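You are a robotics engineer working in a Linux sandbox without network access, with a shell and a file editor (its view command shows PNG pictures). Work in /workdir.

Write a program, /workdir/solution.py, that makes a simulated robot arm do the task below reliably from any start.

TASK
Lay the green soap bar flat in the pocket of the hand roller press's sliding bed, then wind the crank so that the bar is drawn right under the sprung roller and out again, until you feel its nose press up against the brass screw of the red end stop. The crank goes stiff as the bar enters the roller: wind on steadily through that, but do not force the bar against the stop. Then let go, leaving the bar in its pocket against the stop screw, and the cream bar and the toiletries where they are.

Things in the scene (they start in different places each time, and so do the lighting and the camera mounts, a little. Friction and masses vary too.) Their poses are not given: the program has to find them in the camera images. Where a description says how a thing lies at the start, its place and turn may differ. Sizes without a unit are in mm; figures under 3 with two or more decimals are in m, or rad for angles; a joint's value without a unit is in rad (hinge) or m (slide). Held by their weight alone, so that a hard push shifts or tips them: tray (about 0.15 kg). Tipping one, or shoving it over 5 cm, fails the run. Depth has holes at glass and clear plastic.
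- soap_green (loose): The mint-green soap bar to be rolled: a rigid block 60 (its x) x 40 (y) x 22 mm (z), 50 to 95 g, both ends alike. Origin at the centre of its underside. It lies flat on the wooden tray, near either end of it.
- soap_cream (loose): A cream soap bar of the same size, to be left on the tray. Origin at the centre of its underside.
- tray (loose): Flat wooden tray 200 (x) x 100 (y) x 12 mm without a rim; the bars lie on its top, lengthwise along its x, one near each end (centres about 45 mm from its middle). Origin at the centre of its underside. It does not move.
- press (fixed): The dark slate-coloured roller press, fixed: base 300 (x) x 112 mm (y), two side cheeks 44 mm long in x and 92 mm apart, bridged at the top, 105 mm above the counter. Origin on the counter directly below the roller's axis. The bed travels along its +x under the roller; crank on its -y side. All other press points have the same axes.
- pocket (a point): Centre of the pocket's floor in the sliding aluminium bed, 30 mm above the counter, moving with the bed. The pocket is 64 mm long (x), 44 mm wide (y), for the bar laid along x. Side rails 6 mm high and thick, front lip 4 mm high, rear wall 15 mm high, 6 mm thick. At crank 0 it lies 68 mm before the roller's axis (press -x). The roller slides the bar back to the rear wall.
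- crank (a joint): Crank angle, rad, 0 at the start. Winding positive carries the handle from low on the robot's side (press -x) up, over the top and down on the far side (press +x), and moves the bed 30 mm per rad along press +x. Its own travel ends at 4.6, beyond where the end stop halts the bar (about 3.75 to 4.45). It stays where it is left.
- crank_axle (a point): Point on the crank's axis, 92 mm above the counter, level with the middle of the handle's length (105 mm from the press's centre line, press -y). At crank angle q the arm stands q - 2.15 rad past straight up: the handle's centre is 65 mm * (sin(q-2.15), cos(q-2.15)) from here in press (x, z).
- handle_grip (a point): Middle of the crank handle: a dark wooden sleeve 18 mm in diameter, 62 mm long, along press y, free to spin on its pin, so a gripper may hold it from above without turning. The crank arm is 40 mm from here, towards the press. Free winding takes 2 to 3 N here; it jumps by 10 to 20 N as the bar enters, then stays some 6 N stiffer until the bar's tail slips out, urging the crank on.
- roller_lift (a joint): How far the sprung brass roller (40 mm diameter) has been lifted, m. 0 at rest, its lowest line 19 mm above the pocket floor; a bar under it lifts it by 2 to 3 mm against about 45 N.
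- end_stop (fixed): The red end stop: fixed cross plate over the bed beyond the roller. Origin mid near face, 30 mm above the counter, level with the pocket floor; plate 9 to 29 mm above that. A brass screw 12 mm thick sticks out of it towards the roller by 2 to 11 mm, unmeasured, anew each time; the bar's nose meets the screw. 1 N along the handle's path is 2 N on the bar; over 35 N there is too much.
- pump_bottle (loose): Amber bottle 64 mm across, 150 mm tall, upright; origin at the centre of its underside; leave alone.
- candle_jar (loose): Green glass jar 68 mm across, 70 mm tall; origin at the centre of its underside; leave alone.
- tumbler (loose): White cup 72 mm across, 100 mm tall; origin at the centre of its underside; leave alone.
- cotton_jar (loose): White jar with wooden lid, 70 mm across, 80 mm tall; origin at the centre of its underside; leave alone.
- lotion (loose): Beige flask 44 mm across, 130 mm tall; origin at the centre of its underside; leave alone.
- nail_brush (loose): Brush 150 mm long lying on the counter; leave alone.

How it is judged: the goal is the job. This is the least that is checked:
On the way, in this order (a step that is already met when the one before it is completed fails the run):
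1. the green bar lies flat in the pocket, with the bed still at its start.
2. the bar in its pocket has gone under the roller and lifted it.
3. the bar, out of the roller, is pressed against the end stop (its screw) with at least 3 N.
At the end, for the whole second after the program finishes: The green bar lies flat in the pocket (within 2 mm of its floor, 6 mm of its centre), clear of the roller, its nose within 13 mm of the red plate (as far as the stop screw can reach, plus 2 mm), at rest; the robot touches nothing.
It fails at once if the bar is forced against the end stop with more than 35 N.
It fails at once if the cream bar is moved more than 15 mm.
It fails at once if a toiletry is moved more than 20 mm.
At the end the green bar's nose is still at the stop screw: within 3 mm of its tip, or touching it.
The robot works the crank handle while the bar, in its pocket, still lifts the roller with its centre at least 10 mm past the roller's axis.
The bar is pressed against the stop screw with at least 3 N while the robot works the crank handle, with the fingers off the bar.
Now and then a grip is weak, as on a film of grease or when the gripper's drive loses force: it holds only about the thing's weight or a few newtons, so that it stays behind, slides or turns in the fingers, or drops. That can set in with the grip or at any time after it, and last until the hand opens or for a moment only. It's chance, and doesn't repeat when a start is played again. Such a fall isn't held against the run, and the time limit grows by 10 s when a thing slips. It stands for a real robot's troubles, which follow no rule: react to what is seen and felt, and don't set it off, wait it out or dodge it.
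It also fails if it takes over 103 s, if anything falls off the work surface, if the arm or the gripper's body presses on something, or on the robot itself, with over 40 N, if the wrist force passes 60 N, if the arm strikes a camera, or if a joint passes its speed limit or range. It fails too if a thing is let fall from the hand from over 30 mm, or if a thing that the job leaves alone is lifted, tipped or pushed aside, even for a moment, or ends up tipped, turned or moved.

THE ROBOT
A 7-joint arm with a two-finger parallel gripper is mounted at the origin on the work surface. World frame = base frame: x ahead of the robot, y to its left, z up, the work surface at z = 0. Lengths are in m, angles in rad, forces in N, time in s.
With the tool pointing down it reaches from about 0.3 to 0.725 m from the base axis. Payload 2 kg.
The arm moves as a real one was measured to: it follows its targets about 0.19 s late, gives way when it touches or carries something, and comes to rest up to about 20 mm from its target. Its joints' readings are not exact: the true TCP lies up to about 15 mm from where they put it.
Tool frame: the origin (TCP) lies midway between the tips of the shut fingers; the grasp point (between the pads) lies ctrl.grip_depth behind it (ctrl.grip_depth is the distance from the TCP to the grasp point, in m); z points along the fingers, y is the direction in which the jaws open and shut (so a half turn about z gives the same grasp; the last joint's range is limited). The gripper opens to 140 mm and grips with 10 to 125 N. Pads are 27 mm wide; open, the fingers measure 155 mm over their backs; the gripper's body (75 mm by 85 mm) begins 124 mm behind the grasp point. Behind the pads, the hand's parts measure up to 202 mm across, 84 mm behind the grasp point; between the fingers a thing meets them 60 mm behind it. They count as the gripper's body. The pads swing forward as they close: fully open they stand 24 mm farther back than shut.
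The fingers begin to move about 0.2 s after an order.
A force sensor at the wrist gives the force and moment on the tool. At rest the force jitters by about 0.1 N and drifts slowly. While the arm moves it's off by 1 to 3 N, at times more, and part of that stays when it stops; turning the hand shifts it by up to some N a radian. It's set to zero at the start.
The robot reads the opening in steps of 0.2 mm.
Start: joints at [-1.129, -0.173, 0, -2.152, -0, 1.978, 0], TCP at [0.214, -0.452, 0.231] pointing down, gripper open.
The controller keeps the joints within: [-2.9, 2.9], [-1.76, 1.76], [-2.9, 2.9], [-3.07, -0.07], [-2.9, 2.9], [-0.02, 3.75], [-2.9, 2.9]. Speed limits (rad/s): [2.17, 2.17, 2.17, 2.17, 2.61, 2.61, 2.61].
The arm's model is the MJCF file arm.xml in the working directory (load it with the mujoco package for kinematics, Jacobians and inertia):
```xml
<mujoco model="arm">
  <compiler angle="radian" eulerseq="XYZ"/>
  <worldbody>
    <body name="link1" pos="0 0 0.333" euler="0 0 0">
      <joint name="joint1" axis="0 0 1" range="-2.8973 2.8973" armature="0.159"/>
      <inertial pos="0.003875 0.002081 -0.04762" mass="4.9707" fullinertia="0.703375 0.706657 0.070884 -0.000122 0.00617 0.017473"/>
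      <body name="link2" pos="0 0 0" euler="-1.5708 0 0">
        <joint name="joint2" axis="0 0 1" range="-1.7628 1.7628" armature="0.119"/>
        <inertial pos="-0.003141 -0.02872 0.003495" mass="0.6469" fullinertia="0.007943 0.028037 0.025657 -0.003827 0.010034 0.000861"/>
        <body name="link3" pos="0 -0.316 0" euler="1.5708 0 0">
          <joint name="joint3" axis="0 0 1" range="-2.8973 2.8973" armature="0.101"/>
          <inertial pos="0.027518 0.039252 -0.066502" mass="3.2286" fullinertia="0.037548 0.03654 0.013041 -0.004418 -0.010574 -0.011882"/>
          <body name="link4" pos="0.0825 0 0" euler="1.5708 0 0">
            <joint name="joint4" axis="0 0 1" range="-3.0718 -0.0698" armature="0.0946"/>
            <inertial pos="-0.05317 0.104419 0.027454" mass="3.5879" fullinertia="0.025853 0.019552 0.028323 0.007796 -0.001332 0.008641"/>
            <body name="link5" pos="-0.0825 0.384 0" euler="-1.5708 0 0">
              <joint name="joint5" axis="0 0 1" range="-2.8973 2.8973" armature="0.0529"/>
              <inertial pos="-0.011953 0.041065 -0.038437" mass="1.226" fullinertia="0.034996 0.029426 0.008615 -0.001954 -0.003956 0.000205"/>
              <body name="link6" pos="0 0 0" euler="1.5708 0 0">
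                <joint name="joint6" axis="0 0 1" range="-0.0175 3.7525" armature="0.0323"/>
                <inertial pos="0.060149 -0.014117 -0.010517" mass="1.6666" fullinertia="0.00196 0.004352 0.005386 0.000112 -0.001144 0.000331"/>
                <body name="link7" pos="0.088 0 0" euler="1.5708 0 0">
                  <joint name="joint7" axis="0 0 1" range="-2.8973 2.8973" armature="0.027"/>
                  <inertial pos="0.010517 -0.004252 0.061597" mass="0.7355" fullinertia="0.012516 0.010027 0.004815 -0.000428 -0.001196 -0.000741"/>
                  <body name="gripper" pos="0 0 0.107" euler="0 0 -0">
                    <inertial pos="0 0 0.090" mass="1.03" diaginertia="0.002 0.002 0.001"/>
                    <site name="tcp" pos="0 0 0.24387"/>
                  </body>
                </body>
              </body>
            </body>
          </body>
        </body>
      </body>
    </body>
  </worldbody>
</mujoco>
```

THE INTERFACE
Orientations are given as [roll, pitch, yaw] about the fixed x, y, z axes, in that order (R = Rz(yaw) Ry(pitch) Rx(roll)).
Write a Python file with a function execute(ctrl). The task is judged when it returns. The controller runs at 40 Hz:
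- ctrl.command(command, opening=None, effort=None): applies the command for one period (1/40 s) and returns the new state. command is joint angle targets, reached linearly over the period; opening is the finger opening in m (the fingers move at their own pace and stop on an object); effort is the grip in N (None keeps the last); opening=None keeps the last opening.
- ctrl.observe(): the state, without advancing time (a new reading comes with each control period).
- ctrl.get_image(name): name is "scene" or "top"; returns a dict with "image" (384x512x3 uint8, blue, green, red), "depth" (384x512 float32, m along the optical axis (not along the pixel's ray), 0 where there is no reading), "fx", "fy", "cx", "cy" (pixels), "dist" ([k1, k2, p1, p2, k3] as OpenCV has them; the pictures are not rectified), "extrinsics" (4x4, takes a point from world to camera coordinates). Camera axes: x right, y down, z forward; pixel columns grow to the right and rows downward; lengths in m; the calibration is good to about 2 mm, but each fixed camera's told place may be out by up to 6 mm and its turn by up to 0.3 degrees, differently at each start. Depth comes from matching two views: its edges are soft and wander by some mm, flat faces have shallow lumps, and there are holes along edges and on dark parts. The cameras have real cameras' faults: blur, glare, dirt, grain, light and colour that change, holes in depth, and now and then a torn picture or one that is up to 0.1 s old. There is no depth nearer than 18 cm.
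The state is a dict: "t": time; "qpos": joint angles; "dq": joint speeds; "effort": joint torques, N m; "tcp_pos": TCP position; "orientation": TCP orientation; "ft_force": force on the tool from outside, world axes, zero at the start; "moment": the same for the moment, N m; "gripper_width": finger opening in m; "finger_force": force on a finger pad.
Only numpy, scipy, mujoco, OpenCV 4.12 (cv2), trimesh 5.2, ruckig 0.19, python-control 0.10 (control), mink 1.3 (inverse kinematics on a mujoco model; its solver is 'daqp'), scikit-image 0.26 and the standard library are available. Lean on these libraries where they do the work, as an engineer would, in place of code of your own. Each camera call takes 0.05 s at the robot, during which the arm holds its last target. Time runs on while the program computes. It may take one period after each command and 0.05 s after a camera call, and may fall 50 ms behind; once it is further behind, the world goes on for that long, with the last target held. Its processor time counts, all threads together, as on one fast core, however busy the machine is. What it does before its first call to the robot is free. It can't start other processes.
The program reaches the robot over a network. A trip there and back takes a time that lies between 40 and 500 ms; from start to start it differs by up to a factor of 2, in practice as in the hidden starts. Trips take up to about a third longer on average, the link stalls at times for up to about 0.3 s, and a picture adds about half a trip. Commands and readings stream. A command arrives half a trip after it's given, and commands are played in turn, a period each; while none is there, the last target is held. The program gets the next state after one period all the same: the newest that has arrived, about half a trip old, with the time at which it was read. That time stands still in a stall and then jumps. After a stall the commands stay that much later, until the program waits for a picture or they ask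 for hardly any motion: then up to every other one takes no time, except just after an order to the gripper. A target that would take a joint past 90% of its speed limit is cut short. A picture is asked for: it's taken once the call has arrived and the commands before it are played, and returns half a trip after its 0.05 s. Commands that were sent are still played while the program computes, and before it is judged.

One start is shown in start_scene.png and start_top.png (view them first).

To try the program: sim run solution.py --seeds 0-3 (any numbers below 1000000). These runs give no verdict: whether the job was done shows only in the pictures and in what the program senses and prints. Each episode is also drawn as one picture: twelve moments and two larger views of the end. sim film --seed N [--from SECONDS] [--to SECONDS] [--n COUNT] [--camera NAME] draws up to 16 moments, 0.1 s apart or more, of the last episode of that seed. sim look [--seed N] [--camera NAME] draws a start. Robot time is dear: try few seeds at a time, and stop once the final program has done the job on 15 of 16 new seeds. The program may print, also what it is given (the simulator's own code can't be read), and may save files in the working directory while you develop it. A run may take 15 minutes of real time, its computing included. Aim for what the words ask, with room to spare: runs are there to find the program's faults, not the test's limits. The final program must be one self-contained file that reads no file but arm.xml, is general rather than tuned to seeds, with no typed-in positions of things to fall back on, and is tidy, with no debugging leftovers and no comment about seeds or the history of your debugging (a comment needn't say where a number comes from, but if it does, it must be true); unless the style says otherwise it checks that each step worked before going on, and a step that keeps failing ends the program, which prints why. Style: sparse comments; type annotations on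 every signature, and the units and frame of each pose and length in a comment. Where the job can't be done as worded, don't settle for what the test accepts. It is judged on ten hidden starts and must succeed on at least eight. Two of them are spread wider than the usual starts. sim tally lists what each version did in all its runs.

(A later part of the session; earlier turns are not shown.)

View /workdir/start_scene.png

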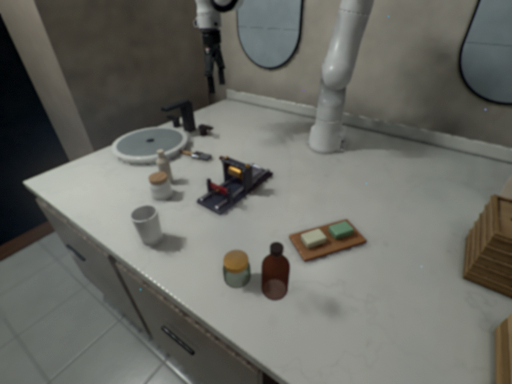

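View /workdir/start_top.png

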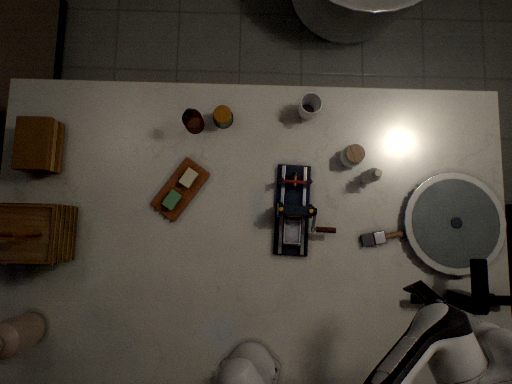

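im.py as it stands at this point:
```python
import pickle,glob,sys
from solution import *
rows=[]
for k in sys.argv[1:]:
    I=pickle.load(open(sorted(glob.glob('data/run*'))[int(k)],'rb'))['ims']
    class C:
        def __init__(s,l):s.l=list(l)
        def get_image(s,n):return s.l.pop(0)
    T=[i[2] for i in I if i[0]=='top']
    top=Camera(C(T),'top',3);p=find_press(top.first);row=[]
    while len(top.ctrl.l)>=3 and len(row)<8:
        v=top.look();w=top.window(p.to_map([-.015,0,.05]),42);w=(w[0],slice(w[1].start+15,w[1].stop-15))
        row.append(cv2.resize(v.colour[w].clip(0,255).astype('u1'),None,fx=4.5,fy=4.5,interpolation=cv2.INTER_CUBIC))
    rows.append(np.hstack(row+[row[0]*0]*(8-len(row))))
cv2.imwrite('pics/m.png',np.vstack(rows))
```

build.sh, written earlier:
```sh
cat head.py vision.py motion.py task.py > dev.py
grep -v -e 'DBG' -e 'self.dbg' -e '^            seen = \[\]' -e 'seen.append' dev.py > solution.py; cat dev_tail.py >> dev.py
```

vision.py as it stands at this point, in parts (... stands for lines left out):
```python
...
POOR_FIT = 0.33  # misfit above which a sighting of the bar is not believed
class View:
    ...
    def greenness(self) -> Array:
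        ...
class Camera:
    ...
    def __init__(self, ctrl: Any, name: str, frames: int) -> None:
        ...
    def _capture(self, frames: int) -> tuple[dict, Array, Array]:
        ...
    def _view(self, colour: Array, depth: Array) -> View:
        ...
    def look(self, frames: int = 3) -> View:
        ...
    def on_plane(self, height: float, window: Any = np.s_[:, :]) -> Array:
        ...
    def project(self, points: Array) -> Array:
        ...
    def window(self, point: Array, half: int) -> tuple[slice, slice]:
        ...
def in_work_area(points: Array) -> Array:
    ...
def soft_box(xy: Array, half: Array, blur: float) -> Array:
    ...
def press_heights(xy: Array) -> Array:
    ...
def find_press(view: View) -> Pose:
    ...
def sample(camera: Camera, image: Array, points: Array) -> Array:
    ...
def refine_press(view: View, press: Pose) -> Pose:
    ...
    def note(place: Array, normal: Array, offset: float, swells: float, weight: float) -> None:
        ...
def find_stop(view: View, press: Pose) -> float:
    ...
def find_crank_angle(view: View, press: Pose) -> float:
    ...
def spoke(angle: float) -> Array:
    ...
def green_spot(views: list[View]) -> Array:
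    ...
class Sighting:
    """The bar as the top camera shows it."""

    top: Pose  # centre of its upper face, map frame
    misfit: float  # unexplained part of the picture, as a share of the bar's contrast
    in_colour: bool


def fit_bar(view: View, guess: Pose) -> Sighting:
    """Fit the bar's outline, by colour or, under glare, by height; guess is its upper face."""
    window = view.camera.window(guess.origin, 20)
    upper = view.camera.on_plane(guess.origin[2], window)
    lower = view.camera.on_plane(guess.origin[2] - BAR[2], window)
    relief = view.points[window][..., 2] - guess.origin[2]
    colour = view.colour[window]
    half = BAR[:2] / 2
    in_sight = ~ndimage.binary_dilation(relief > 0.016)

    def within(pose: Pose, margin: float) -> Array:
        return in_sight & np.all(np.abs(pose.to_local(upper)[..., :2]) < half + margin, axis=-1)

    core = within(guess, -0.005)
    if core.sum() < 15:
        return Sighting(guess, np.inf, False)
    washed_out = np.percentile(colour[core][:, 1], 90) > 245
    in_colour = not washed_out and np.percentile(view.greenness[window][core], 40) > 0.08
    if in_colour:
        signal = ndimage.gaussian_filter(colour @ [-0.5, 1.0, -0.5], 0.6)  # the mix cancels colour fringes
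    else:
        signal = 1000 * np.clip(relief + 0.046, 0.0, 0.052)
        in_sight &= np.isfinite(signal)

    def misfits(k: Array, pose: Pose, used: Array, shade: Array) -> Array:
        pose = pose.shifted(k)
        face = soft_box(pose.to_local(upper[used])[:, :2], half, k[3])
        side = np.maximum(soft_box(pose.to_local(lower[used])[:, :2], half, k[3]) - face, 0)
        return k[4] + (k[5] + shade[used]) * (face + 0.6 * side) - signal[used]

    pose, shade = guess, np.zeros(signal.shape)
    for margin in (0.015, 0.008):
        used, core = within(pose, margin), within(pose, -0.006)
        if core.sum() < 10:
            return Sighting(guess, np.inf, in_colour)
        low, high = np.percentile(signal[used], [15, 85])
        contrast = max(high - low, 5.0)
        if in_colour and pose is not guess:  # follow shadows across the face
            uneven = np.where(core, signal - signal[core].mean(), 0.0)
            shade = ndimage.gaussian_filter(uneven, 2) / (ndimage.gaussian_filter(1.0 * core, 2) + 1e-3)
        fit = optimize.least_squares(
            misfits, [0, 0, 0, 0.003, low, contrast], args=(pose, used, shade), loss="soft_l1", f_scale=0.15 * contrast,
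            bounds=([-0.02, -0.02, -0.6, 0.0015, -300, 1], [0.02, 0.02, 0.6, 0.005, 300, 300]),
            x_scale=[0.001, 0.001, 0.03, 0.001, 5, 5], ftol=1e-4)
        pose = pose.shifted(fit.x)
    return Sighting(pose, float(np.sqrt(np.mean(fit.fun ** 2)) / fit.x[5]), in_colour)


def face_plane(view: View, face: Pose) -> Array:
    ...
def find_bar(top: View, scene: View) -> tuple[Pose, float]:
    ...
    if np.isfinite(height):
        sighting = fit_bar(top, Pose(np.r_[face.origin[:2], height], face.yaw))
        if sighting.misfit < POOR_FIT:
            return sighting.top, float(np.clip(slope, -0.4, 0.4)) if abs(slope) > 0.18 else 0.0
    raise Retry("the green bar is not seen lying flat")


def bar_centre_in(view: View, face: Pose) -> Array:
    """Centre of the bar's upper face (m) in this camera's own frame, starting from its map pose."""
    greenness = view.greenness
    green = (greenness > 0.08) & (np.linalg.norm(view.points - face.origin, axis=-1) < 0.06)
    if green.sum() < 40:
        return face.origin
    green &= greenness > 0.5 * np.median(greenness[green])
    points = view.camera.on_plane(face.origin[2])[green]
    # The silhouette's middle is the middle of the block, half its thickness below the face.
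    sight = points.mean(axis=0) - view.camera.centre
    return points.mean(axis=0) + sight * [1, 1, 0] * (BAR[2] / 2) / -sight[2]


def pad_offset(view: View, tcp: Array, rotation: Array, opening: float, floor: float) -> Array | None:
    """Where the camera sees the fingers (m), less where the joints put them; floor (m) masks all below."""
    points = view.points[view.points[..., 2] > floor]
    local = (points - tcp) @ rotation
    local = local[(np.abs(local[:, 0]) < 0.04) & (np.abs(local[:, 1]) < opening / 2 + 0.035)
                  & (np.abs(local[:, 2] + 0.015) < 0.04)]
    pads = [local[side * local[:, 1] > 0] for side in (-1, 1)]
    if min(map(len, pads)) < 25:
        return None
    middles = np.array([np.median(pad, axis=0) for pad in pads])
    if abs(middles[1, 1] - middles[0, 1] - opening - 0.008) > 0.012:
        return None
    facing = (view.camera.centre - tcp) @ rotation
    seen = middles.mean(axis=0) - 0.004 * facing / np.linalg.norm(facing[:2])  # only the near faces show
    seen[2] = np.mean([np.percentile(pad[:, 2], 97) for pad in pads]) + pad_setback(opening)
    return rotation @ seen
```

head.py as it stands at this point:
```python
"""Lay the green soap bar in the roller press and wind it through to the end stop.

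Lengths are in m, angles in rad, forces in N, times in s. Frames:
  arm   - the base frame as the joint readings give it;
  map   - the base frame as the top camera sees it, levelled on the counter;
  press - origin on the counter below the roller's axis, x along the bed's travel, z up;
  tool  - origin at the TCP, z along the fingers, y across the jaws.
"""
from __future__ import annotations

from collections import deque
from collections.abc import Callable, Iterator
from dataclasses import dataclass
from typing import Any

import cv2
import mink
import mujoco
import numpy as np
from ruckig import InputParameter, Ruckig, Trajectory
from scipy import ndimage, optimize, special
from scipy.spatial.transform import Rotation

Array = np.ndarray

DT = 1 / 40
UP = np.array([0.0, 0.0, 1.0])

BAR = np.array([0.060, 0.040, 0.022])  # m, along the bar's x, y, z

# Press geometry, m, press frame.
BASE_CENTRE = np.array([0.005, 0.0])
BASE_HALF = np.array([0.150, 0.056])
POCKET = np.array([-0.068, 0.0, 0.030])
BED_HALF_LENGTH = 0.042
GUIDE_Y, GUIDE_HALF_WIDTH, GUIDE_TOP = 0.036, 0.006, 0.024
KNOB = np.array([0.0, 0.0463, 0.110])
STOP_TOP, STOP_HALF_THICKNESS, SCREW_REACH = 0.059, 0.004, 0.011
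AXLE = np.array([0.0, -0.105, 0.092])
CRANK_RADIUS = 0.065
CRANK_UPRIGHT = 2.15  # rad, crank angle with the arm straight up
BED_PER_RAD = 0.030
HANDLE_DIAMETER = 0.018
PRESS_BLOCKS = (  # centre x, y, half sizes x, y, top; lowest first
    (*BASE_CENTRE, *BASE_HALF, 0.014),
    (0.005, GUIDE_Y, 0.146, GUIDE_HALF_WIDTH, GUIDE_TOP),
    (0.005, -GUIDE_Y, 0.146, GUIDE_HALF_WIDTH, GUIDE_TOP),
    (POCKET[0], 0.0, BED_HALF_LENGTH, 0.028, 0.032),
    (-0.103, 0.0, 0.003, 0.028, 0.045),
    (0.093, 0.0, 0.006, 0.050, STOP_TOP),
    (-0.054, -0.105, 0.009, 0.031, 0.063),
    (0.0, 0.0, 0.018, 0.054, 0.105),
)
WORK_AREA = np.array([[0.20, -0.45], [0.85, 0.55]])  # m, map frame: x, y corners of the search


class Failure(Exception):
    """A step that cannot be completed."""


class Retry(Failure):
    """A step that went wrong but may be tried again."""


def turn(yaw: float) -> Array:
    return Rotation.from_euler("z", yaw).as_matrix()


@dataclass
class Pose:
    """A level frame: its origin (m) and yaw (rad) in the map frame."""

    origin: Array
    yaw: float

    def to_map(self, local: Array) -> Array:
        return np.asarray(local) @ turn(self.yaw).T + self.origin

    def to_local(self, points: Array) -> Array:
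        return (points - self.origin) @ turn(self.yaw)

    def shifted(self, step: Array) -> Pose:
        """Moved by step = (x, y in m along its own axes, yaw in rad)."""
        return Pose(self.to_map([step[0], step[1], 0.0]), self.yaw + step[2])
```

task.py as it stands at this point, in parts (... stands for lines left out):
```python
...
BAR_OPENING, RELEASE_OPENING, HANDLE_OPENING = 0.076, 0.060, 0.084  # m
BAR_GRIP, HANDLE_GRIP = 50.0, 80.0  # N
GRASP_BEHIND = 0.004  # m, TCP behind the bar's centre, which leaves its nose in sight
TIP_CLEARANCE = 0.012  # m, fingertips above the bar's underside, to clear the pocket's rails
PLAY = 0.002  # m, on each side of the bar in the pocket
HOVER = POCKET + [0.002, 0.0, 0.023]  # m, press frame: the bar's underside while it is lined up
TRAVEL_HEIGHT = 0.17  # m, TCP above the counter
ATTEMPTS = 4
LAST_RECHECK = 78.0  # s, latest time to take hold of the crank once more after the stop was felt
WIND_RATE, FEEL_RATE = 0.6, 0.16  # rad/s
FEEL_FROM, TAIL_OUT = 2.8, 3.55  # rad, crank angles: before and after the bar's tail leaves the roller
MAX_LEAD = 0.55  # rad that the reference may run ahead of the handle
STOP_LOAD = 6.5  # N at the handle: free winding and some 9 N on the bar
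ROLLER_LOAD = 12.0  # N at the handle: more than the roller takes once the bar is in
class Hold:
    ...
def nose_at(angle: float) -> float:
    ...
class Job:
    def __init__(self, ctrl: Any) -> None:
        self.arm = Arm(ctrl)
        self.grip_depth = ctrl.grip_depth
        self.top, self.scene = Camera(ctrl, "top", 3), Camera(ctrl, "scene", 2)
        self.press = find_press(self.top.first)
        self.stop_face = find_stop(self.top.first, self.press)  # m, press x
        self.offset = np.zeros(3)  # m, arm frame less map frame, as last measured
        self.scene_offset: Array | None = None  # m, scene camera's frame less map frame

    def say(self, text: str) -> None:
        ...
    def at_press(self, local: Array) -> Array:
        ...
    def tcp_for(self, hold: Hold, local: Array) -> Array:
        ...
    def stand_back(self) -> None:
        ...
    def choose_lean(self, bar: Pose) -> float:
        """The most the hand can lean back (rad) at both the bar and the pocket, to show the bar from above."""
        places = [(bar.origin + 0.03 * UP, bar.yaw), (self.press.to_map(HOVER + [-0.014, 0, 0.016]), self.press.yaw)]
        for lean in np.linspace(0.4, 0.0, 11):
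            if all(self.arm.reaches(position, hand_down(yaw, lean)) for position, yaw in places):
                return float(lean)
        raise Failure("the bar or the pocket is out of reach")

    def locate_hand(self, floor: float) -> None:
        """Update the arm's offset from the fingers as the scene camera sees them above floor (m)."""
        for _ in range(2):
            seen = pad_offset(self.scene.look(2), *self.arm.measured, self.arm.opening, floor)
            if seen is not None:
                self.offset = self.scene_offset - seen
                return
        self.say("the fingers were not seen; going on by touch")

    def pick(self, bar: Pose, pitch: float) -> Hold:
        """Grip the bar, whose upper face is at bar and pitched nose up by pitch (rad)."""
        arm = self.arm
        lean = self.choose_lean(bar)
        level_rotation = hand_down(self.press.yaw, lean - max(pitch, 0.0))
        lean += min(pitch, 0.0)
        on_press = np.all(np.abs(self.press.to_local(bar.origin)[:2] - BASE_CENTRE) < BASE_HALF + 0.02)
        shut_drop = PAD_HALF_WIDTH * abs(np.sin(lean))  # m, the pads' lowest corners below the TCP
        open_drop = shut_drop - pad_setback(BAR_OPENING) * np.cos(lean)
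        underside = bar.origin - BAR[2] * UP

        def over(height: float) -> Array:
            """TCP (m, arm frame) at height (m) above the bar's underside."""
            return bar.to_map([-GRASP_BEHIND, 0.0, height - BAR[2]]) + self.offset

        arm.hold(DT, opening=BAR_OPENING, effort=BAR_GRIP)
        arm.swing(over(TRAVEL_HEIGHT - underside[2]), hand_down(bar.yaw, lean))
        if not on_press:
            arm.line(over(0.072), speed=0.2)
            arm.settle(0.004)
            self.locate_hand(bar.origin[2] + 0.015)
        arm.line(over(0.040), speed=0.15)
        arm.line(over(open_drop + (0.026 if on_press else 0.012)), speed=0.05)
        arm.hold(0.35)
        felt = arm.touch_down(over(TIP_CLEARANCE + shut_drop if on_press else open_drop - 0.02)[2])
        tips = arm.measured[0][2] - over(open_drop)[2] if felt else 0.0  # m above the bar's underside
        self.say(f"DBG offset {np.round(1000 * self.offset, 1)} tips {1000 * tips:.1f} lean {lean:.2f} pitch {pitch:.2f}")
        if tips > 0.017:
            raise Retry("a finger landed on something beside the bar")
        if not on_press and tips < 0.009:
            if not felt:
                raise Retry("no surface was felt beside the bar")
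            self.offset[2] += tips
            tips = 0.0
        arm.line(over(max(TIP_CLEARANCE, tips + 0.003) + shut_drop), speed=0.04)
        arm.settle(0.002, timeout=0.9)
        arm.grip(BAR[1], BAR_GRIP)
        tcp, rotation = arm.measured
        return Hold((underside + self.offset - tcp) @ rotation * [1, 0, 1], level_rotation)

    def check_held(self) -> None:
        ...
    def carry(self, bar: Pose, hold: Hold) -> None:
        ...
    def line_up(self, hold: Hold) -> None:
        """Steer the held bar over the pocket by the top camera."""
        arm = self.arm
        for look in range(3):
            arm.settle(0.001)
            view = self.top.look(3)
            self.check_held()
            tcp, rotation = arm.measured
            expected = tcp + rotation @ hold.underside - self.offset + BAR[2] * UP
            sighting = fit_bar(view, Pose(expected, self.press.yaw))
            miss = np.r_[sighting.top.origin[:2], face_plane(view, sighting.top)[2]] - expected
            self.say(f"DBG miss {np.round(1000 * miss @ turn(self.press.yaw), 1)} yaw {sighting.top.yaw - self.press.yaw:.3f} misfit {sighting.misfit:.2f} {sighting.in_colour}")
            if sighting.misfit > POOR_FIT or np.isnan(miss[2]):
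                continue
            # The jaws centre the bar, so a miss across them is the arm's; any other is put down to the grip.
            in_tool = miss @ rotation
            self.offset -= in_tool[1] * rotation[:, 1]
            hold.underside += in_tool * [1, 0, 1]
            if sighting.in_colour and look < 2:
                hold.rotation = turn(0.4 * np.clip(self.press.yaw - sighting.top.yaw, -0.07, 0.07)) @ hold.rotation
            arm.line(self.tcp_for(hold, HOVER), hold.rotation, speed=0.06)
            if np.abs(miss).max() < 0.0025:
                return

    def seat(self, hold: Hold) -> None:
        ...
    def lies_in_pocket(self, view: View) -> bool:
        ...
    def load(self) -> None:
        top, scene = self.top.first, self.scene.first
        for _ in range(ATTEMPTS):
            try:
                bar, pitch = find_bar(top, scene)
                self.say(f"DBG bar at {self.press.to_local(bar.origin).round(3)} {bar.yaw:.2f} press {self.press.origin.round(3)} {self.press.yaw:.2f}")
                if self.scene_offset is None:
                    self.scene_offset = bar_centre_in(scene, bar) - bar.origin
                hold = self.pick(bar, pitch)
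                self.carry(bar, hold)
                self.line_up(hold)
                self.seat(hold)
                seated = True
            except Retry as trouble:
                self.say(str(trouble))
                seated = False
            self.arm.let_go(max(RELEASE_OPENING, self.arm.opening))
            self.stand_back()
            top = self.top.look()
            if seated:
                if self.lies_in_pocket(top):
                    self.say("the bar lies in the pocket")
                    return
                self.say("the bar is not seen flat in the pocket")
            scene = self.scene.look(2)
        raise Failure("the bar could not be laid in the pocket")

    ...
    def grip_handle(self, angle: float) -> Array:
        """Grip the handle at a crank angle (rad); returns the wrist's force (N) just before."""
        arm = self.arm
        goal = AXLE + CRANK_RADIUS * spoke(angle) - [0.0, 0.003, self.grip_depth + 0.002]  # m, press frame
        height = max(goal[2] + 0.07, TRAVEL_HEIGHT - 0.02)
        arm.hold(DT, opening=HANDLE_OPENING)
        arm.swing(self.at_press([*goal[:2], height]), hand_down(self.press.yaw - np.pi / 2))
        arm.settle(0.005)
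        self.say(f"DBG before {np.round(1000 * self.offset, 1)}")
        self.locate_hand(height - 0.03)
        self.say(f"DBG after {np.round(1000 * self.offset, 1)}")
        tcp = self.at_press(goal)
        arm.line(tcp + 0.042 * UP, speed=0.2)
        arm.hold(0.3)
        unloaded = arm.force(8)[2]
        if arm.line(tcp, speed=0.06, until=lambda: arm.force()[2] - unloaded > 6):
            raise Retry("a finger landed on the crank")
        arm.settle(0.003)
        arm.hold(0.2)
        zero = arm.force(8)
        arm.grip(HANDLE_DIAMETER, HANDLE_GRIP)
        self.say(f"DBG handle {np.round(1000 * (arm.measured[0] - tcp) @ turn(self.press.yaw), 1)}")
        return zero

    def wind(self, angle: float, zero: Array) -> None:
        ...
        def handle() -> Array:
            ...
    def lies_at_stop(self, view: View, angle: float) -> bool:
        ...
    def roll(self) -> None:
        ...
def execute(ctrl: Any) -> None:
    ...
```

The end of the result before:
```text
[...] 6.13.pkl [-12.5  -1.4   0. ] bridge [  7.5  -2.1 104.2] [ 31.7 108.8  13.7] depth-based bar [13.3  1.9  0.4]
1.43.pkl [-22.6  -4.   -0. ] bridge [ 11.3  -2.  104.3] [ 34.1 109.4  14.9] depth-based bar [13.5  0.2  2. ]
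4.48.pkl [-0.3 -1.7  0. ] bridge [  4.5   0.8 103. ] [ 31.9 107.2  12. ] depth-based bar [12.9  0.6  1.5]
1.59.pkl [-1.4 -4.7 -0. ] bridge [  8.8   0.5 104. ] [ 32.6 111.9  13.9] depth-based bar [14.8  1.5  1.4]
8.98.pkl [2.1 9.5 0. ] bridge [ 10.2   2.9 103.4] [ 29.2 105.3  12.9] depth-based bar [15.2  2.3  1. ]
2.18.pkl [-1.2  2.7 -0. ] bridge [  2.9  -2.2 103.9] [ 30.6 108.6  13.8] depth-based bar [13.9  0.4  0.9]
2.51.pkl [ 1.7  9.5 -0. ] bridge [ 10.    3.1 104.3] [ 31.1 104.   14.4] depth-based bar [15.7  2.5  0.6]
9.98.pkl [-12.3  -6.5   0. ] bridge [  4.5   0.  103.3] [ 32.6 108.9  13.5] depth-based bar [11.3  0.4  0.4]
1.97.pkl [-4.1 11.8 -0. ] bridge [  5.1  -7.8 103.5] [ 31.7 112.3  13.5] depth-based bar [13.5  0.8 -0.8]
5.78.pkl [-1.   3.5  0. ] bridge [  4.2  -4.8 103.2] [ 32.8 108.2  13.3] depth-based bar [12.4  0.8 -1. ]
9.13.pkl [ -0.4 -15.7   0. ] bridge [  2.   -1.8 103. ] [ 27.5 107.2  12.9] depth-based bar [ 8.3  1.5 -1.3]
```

```bash
cd /workdir; python - <<'E'
v=open('vision.py').read()
a=v.index('def bar_centre_in');b=v.index('def pad_offset')
v=v[:a]+'''def shift_at_bar(view: View, face: Pose) -> Array:
    """This camera's frame less the map frame (m), judged by the bar whose upper face is at face."""
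    greenness = view.greenness
    green = (greenness > 0.08) & (np.linalg.norm(view.points - face.origin, axis=-1) < 0.06)
    if green.sum() < 40:
        return np.zeros(3)
    green &= greenness > 0.5 * np.median(greenness[green])
    # The sides that show put the silhouette's middle somewhat below the upper face.
    middle = view.camera.on_plane(face.origin[2] - BAR[2] / 3)[green].mean(axis=0)
    return (middle - face.origin) * [1, 1, 0]


def shift_at_press(view: View, press: Pose) -> Array:
    """This camera's frame less the map frame (m), judged by the press's bridge."""
    local = press.to_local(view.points)
    bridge = local[np.all(np.abs(local - BRIDGE_TOP * UP) < [0.05, 0.085, 0.009], axis=-1)]
    if len(bridge) < 40:
        return np.zeros(3)
    return turn(press.yaw) @ np.percentile(bridge, [3, 97], axis=0).mean(axis=0) * [1, 1, 0]


'''+v[b:]
v=v.replace("def fit_bar(view: View, guess: Pose) -> Sighting:","def fit_bar(view: View, guess: Pose, free_yaw: bool = True) -> Sighting:")
v=v.replace("""    in_sight = ~ndimage""","""    free = np.array([1.0, 1.0, free_yaw])
    in_sight = ~ndimage""")
v=v.replace("pose = pose.shifted(k)\n","pose = pose.shifted(k[:3] * free)\n").replace("pose = pose.shifted(fit.x)\n","pose = pose.shifted(fit.x[:3] * free)\n")
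open('vision.py','w').write(v)
h=open('head.py').read()
h=h.replace("KNOB =","BRIDGE_TOP = 0.105\nKNOB =").replace("0.054, 0.105),","0.054, BRIDGE_TOP),")
open('head.py','w').write(h)
t=open('task.py').read()
t=t.replace("        self.scene_offset: Array | None = None  # m, scene camera's frame less map frame\n","")
t=t.replace('''    def locate_hand(self, floor: float) -> None:
        """Update the arm's offset from the fingers as the scene camera sees them above floor (m)."""''','''    def locate_hand(self, shift: Array, floor: float) -> None:
        """Update the arm's offset from the fingers as the scene camera sees them above floor (m).

        shift (m) is that camera's frame less the map frame near the hand.
        """''')
t=t.replace("self.scene_offset - seen","shift - seen")
t=t.replace("pitch: float) -> Hold:","pitch: float, scene: View) -> Hold:").replace("self.locate_hand(bar.origin[2] + 0.015)","self.locate_hand(shift_at_bar(scene, bar), bar.origin[2] + 0.015)")
t=t.replace("""                if self.scene_offset is None:
                    self.scene_offset = bar_centre_in(scene, bar) - bar.origin
""","").replace("self.pick(bar, pitch)","self.pick(bar, pitch, scene)")
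t=t.replace("self.locate_hand(height - 0.03)","self.locate_hand(shift_at_press(self.scene.first, self.press), height - 0.03)")
t=t.replace("""            if sighting.in_colour and look < 2:
                hold.rotation = turn(0.4 * np.clip(self.press.yaw - sighting.top.yaw, -0.07, 0.07)) @ hold.rotation
""","").replace("for look in range(3)","for _ in range(3)").replace("fit_bar(view, Pose(expected, self.press.yaw))","fit_bar(view, Pose(expected, self.press.yaw), free_yaw=False)")
open('task.py','w').write(t)
E
sh build.sh
cat > fault_tail.py <<'E'

_c0=_Rec.command
_st=dict(n=0,done=set(),until=0)
def _cmd(s,q,**k):
    j=_J[0];a=j.arm;_st['n']+=1
    if hasattr(j,'offset'):
        loc=j.press.to_local(a.state['tcp_pos']-j.offset)
        hit=None
        if .03<a.opening<.042 and a.state['finger_force']>20 and loc[2]>.06 and loc[1]<DROP_Y and 'b' not in _st['done']: hit='b',.05
        if getattr(j,'dbg',None) and j.dbg[0]>DROP_A and 'h' not in _st['done']: hit='h',.045
        if hit:
            _st['done'].add(hit[0]);_st['until']=_st['n']+14;k=dict(opening=hit[1]);print('FAULT',hit,a.state['t'])
        if _st['n']==_st['until'] and 'opening' not in k:k=dict(opening=0.)
    return _c0(s,q,**k)
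_Rec.command=_cmd
E
mk(){ (cat dev.py; echo "DROP_Y=$2;DROP_A=$3"; cat fault_tail.py) > $1; }
mk f1.py 0.22 3.25; mk f2.py 0.075 1.0; sim run f1.py --seeds 104; sim run f2.py --seeds 105
```

```text
seed 104: ran (85.74 s, 0.76 s of it while the program computed)
  peaks (forces smoothed over 0.04 s; joint_speed as a share of its limit): {'wrist_N': 21.42, 'joint_speed': 0.72}
  printed:
      0.0 s  DBG bar at [-0.105  0.227  0.032] 0.02 press [ 0.522 -0.02   0.   ] -0.15
      9.2 s  DBG offset [5.2 0.8 1.6] tips 5.0 lean 0.40 pitch 0.00
    FAULT ('b', 0.05) 12.6667
     16.6 s  the bar slipped in the fingers
     20.7 s  DBG bar at [-0.087  0.133  0.023] 0.52 press [ 0.522 -0.02   0.   ] -0.15
     28.8 s  DBG offset [18.   1.3  1.3] tips 4.4 lean 0.40 pitch 0.00
     33.6 s  DBG miss [ 1.   4.3 -0.6] yaw 0.000 misfit 0.09 True
     35.1 s  DBG miss [-0.1 -0.2  0.3] yaw 0.000 misfit 0.08 True
     41.4 s  DBG seat [[0.6, 3.0, 0.4], [0.6, -1.5, 0.2], [0.7, -0.7, 0.3]] 50.5
     45.2 s  DBG lies [-2.1  0.1] yaw -0.010 z 52.4 0.06
     45.2 s  the bar lies in the pocket
     48.0 s  DBG before [17.4 -2.8  5.7]
     48.0 s  DBG after [12.2 -9.3 10.5]
     52.0 s  DBG handle [-0.9 -0.1  1.7]
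    FAULT ('h', 0.045) 60.8083
     61.4 s  the handle slipped in the fingers
     69.3 s  DBG before [12.2 -9.3 10.5]
     69.3 s  DBG after [ 11.1 -10.2   7.5]
     73.1 s  DBG handle [-0.4  0.   0.4]
     78.9 s  the crank halted at 4.01 rad, with 9.2 N on the handle
     83.5 s  DBG gap 6.0 crank 4.04 z 51.3
     83.5 s  the bar lies against the stop
    data/run_1799226801.53.pkl
seed 104 drawn, picture: /workdir/pics/film_19_104.png
1 run
seed 105: ran (81.13 s, 0.93 s of it while the program computed)
  peaks (forces smoothed over 0.04 s; joint_speed as a share of its limit): {'wrist_N': 22.05, 'joint_speed': 0.5}
  printed:
      0.0 s  DBG bar at [-0.211  0.196  0.033] -0.03 press [0.582 0.039 0.   ] 0.00
      9.6 s  DBG offset [-3.5 -5.2  1.8] tips 3.0 lean 0.40 pitch 0.00
    FAULT ('b', 0.05) 13.975
     16.4 s  the bar slipped in the fingers
     20.2 s  DBG bar at [-0.07   0.002  0.052] -0.00 press [0.582 0.039 0.   ] 0.00
     26.0 s  DBG offset [-3.5 -5.2  4.8] tips 0.0 lean 0.40 pitch 0.00
     29.6 s  DBG miss [ 1.2  3.6 -0.5] yaw 0.000 misfit 0.06 True
     31.5 s  DBG miss [ 0.2  0.5 -0.3] yaw 0.000 misfit 0.06 True
     37.5 s  DBG seat [[1.4, 2.9, -0.9], [1.6, -2.0, -0.9], [1.4, -0.0, -0.8]] 50.7
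     41.2 s  DBG lies [-1.6 -0.3] yaw 0.013 z 50.7 0.06
     41.2 s  the bar lies in the pocket
     44.2 s  DBG before [-3.5 -9.3  4.8]
     44.2 s  DBG after [  0.3 -17.4   5. ]
     48.3 s  DBG handle [-1.3  0.   1.7]
    FAULT ('h', 0.045) 50.8167
     51.2 s  the handle slipped in the fingers
     58.3 s  DBG before [  0.3 -17.4   5. ]
     58.3 s  DBG after [ -0.  -16.    1.9]
     62.0 s  DBG handle [-1.4 -0.3  0.5]
     74.2 s  the crank halted at 4.03 rad, with 9.0 N on the handle
     79.0 s  DBG gap 5.1 crank 4.06 z 53.4
     79.0 s  the bar lies against the stop
    data/run_1799226933.92.pkl
seed 105 drawn, picture: /workdir/pics/film_20_105.png
1 run
```

```bash
cd /workdir; mk(){ (cat dev.py; echo "DROP_Y=$2;DROP_A=$3"; cat fault_tail.py) > $1; }
mk f1.py 0.15 3.8; sim run f1.py --seeds 105-107; python im.py -3 -2 -1
```

View /workdir/pics/m.png

```text
seed 105: ran (85.96 s, 1.0 s of it while the program computed)
  peaks (forces smoothed over 0.04 s; joint_speed as a share of its limit): {'wrist_N': 22.25, 'joint_speed': 0.87}
  printed:
      0.0 s  DBG bar at [-0.211  0.196  0.033] -0.03 press [0.582 0.039 0.   ] 0.00
      9.7 s  DBG offset [-4.  -5.3  0.3] tips 4.5 lean 0.40 pitch 0.00
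    FAULT ('b', 0.05) 15.4083
     19.3 s  the bar slipped in the fingers
     23.3 s  DBG bar at [-0.128  0.141  0.022] 0.09 press [0.582 0.039 0.   ] 0.00
     30.9 s  DBG offset [-3.  -7.2  1.2] tips 15.0 lean 0.40 pitch 0.00
     35.7 s  DBG miss [-1.9  2.4 -2.4] yaw 0.000 misfit 0.06 True
     41.7 s  DBG seat [[1.0, 3.0, -0.8], [1.1, -1.9, -0.7], [1.0, -0.1, -0.7]] 49.6
     45.6 s  DBG lies [-1.6 -0. ] yaw -0.000 z 50.8 0.06
     45.6 s  the bar lies in the pocket
     48.4 s  DBG before [-3.  -9.7  1.2]
     48.4 s  DBG after [ -2.6 -18.4   3.9]
     52.4 s  DBG handle [ 1.7 -0.2  1.9]
    FAULT ('h', 0.045) 63.4
     63.8 s  the handle slipped in the fingers
     71.9 s  DBG before [ -2.6 -18.4   3.9]
     71.9 s  DBG after [ -4.1 -17.9   1.4]
     75.9 s  DBG handle [ 3.5 -0.1  2.8]
     79.0 s  the crank halted at 4.09 rad, with 7.8 N on the handle
     83.8 s  DBG gap 5.1 crank 4.06 z 53.8
     83.8 s  the bar lies against the stop
    data/run_1799227079.41.pkl
seed 106: stopped at 20.35 s: the force at the wrist passed 60 N (20.35 s, 0.44 s of it while the program computed)
  peaks (forces smoothed over 0.04 s; joint_speed as a share of its limit): {'wrist_N': 61.18, 'joint_speed': 0.55}
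  printed:
      0.0 s  DBG bar at [-0.081  0.284  0.034] 0.43 press [ 0.548 -0.082  0.   ] -0.01
     10.3 s  DBG offset [4.3 5.1 5.8] tips 1.3 lean 0.40 pitch 0.00
    FAULT ('b', 0.05) 14.6917
     18.2 s  the bar slipped in the fingers
    data/run_1799226983.45.pkl
seed 107: ran (85.81 s, 0.85 s of it while the program computed)
  peaks (forces smoothed over 0.04 s; joint_speed as a share of its limit): {'wrist_N': 20.72, 'joint_speed': 0.57}
  printed:
      0.0 s  DBG bar at [0.044 0.336 0.032] -0.15 press [ 0.498 -0.055  0.   ] 0.09
      9.9 s  DBG offset [-1.  10.   9.3] tips -1.2 lean 0.36 pitch 0.00
    FAULT ('b', 0.05) 14.425
     18.4 s  the bar slipped in the fingers
     22.4 s  DBG bar at [-0.069  0.111  0.024] 0.22 press [ 0.498 -0.055  0.   ] 0.09
     30.3 s  DBG offset [9.5 7.7 3.9] tips 0.0 lean 0.32 pitch 0.00
     35.1 s  DBG miss [ 2.3  4.7 -0.6] yaw 0.000 misfit 0.07 True
     36.4 s  DBG miss [ 0.4 -0.2 -0.3] yaw 0.000 misfit 0.06 True
     42.5 s  DBG seat [[2.9, 3.1, 1.4], [2.8, -1.8, 1.4], [2.9, -0.0, 1.3]] 50.2
     46.1 s  DBG lies [-1.2  0.3] yaw -0.015 z 52.4 0.06
     46.1 s  the bar lies in the pocket
     48.8 s  DBG before [9.9 3.2 3.9]
     48.8 s  DBG after [ 7.5 -0.8  7.2]
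     52.5 s  DBG handle [-1.8  0.6  1.4]
    FAULT ('h', 0.045) 63.65
     64.2 s  the handle slipped in the fingers
     71.7 s  DBG before [ 7.5 -0.8  7.2]
     71.7 s  DBG after [ 6.6 -2.7 13.4]
     75.3 s  DBG handle [-0.8  0.7  1.7]
     79.3 s  the crank halted at 4.20 rad, with 7.7 N on the handle
     83.8 s  DBG gap 3.1 crank 4.20 z 52.2
     83.8 s  the bar lies against the stop
    data/run_1799227075.79.pkl
seed 105 drawn, picture: /workdir/pics/film_23_105.png
seed 106 drawn, picture: /workdir/pics/film_23_106.png
seed 107 drawn, picture: /workdir/pics/film_23_107.png
3 run
Traceback (most recent call last):
  File "/workdir/im.py", line 14, in <module>
    rows.append(np.hstack(row+[row[0]*0]*(8-len(row))))
                               ~~~^^^
IndexError: list index out of range
```

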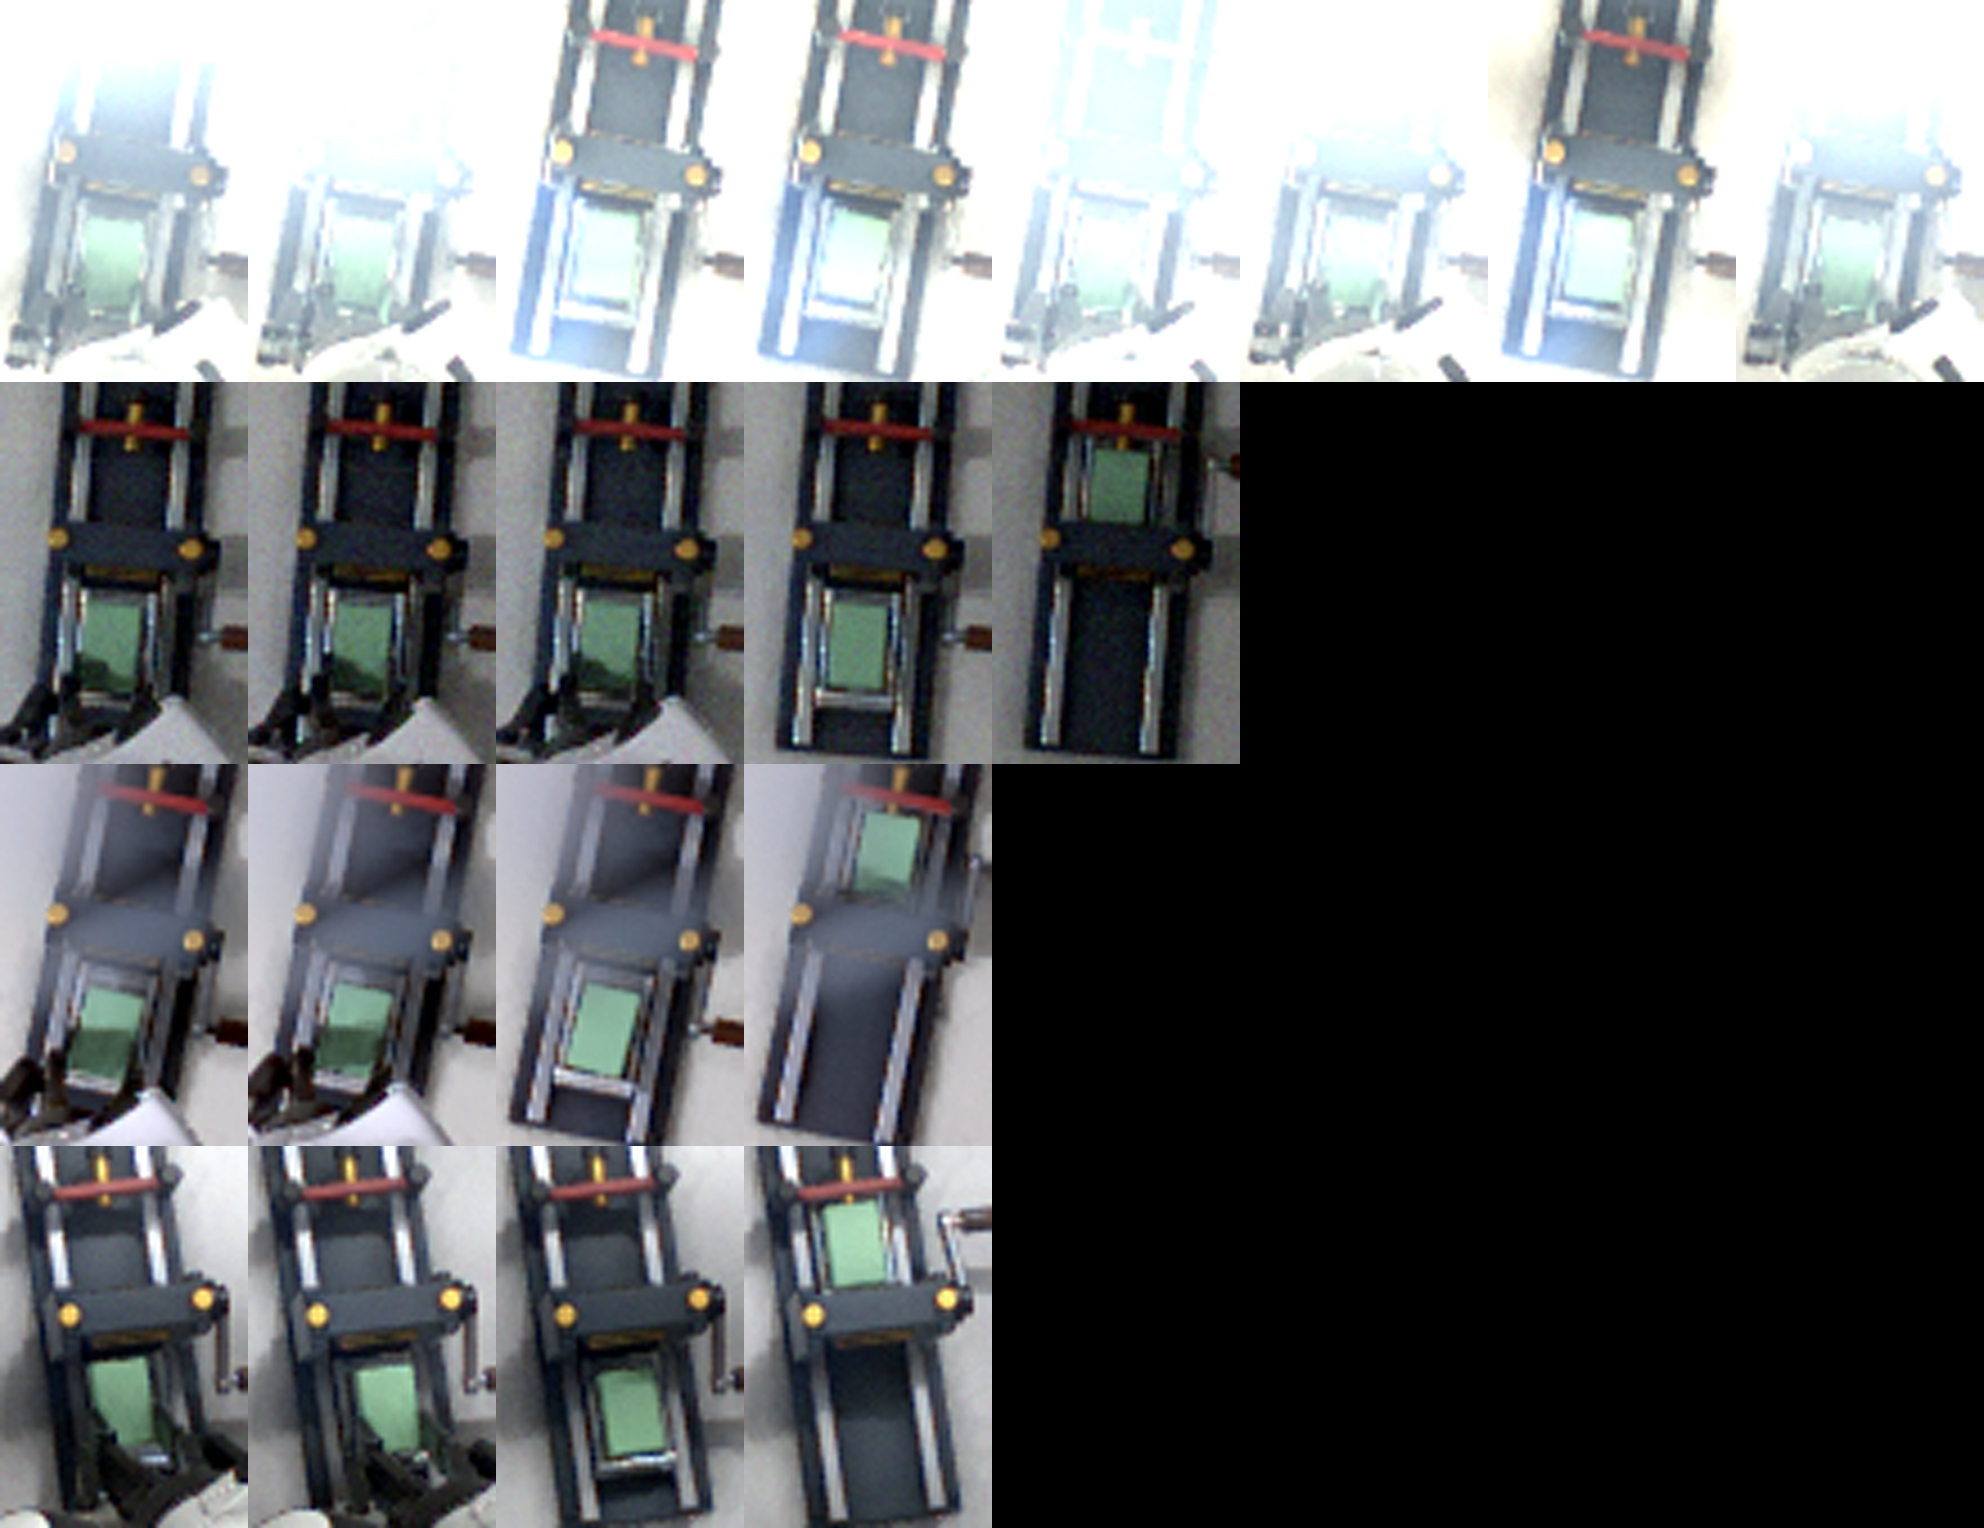

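```bash
cd /workdir; python - <<'E'
import pickle,glob,numpy as np
np.set_printoptions(precision=2,suppress=True,linewidth=170)
F=sorted(glob.glob('data/run*'))
lim=np.array([2.17]*4+[2.61]*3)
for f in F[-10:]:
    L=pickle.load(open(f,'rb'))['log'];dq=np.array([l[2]['dq'] for l in L])/lim;i,j=np.unravel_index(abs(dq).argmax(),dq.shape)
    Q=np.array([l[1] for l in L])
    print(f[-14:],'t',L[i][2]['t'],'joint',j+1,dq[i,j].round(2),'ref',(abs(np.diff(Q,axis=0))*40/lim).max(0),Q[i],L[i][2]['gripper_width'])
L=pickle.load(open('data/run_1799226983.45.pkl','rb'))['log']
for l in L[-230::6]+L[-8:]:s=l[2];print(s['t'],s['tcp_pos']*1e3,round(s['gripper_width']*1e3),s['ft_force'],round(s['finger_force']))
E
sim film --seed 106 --from 14.5 --to 20.3 --n 12
```

```text
9226482.51.pkl t 26.3333 joint 6 -0.47 ref [0.41 0.37 0.   0.7  0.32 0.46 0.47] [ 0.12 -0.78  0.   -2.61 -0.03  1.87  0.26] 0.059926
9226569.98.pkl t 29.5417 joint 7 0.54 ref [0.41 0.37 0.   0.39 0.3  0.46 0.55] [-0.17 -0.14 -0.   -2.27 -0.    2.14  1.38] 0.083996
9226571.97.pkl t 29.5167 joint 7 0.51 ref [0.41 0.37 0.   0.28 0.32 0.46 0.52] [-0.17 -0.1  -0.   -2.23 -0.    2.13  1.44] 0.083996
9226575.78.pkl t 16.8 joint 7 -0.52 ref [0.41 0.37 0.   0.31 0.41 0.46 0.52] [-0.04 -0.13 -0.   -2.74  0.21  3.01 -0.28] 0.03652
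9226579.13.pkl t 15.65 joint 7 -0.72 ref [2.2  0.37 2.95 0.27 2.44 0.49 1.56] [-0.32 -0.54  0.18 -3.02  0.63  2.77 -0.83] 0.036022
9226801.53.pkl t 18.7167 joint 5 0.72 ref [0.41 0.39 0.   0.26 0.8  0.46 0.66] [ 0.22 -0.43  0.   -2.85 -0.35  2.8   0.61] 0.059926
9226933.92.pkl t 43.2833 joint 7 0.5 ref [0.41 0.37 0.   0.29 0.26 0.46 0.51] [-0.14 -0.04 -0.   -2.19 -0.    2.15  1.38] 0.083996
9226983.45.pkl t 20.175 joint 5 -0.55 ref [0.41 0.35 0.   0.15 0.6  0.33 0.49] [-0.15 -0.41 -0.   -2.81  0.18  2.8  -0.31] 0.031706
9227075.79.pkl t 47.8917 joint 7 0.57 ref [0.41 0.42 0.35 0.26 0.47 0.46 0.57] [-0.32 -0.2  -0.   -2.34 -0.    2.14  1.  ] 0.083996
9227079.41.pkl t 21.2833 joint 5 0.87 ref [0.41 0.4  0.   0.3  1.   0.46 0.83] [ 0.18 -0.39  0.   -2.85 -0.27  2.85  0.44] 0.059926
14.5417 [476.81  95.87  79.94] 36 [-1.75 -1.67 -2.45] 49
14.6917 [477.45  69.12  79.95] 36 [-2.94 -3.6   0.37] 49
14.8333 [478.23  43.76  79.92] 36 [-3.59 -2.47  0.2 ] 49
14.9917 [479.79  15.38  79.88] 36 [-2.59 -2.88 -2.02] 49
15.1417 [480.72 -11.61  80.37] 48 [-3.5  -0.05 -1.88] 0
15.2917 [482.44 -38.44  81.98] 50 [-1.8  -0.64 -0.02] 0
15.425 [483.25 -59.7   82.5 ] 50 [-2.06 -2.18 -1.03] 0
15.5917 [483.84 -71.58  81.89] 13 [-1.44 -1.48 -0.36] 0
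15.7333 [484.17 -71.55  81.26] 0 [-1.91 -1.26 -0.38] 0
15.8917 [484.19 -71.28  81.1 ] 0 [-1.7  -1.16 -0.59] 0
16.0417 [484.16 -70.17  80.56] 0 [-1.53 -1.29 -0.85] 0
16.1583 [484.27 -69.22  79.  ] 0 [-1.16 -1.48 -0.58] 0
16.325 [484.22 -68.84  75.11] 0 [-1.46 -1.73 -1.45] 0
16.4917 [484.01 -68.91  70.59] 0 [-2.01 -1.36 -0.61] 0
16.6333 [483.73 -68.93  66.83] 0 [-2.19 -0.76 -0.46] 0
16.7917 [483.42 -68.88  62.8 ] 0 [-2.4  -1.13 -0.5 ] 0
16.9417 [483.33 -68.82  59.15] 0 [-1.4  -1.02 -0.32] 0
17.0833 [483.31 -68.78  55.71] 0 [-1.69 -1.1  -0.28] 0
17.2417 [483.29 -68.73  51.83] 0 [-1.78 -0.59  0.15] 0
17.3667 [483.26 -68.7   48.75] 0 [-1.82 -1.61 -0.49] 0
17.5417 [483.2  -68.65  44.45] 0 [-1.67 -1.57 -1.1 ] 0
17.6833 [483.32 -68.69  41.18] 0 [-7.44 -0.76 10.15] 6
17.8333 [483.47 -68.74  41.33] 0 [-5.54 -0.45  6.49] 4
17.9833 [483.41 -68.8   41.3 ] 0 [-8.06 -1.1   9.39] 5
18.1167 [483.32 -68.79  41.33] 0 [-5.86 -1.1   7.73] 4
18.275 [483.46 -68.66  41.45] 0 [-6.1  -0.93  5.35] 3
18.4417 [483.49 -68.55  41.49] 0 [-4.02 -0.64  2.63] 2
18.5667 [483.57 -68.56  41.38] 0 [-5.56 -0.65  5.03] 3
18.7333 [483.59 -68.57  41.37] 0 [-6.01 -0.61  5.59] 3
18.8833 [483.4  -68.54  41.7 ] 0 [-1.83 -1.22 -0.26] 0
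19.0333 [483.24 -68.44  41.81] 0 [-1.82 -1.36 -0.37] 0
19.1 [483.29 -68.29  41.85] 0 [-1.77 -1.23 -0.49] 0
19.3083 [483.55 -80.21  41.71] 32 [-3.06 -6.15 -3.7 ] 33
19.4917 [483.54 -80.25  41.62] 32 [-5.   -4.42  1.76] 33
19.6417 [483.53 -80.25  41.62] 32 [-5.21 -4.54  1.78] 33
19.7833 [483.54 -80.21  41.65] 32 [-4.34 -5.43  0.15] 33
19.9167 [483.5  -80.25  41.66] 32 [-2.56 -4.99 -1.61] 33
20.0833 [483.59 -80.12  41.84] 32 [  1.88  -6.15 -11.11] 33
20.2333 [483.3  -80.03  42.12] 32 [ 19.53  -8.33 -40.65] 34
20.0833 [483.59 -80.12  41.84] 32 [  1.88  -6.15 -11.11] 33
20.1083 [483.46 -80.09  41.87] 32 [  2.73  -6.64 -13.12] 33
20.1417 [483.25 -80.11  42.  ] 32 [ 12.09  -6.75 -27.51] 34
20.1667 [483.22 -80.09  41.97] 32 [ 14.8   -6.57 -29.47] 34
20.175 [483.25 -80.1   41.97] 32 [ 13.99  -6.13 -28.89] 34
20.2 [483.29 -80.02  41.99] 32 [ 14.22  -7.6  -31.29] 34
20.2333 [483.3  -80.03  42.12] 32 [ 19.53  -8.33 -40.65] 34
20.2667 [483.36 -80.04  42.19] 32 [ 21.44  -8.81 -45.53] 34
picture: /workdir/pics/part_0_106.png
```

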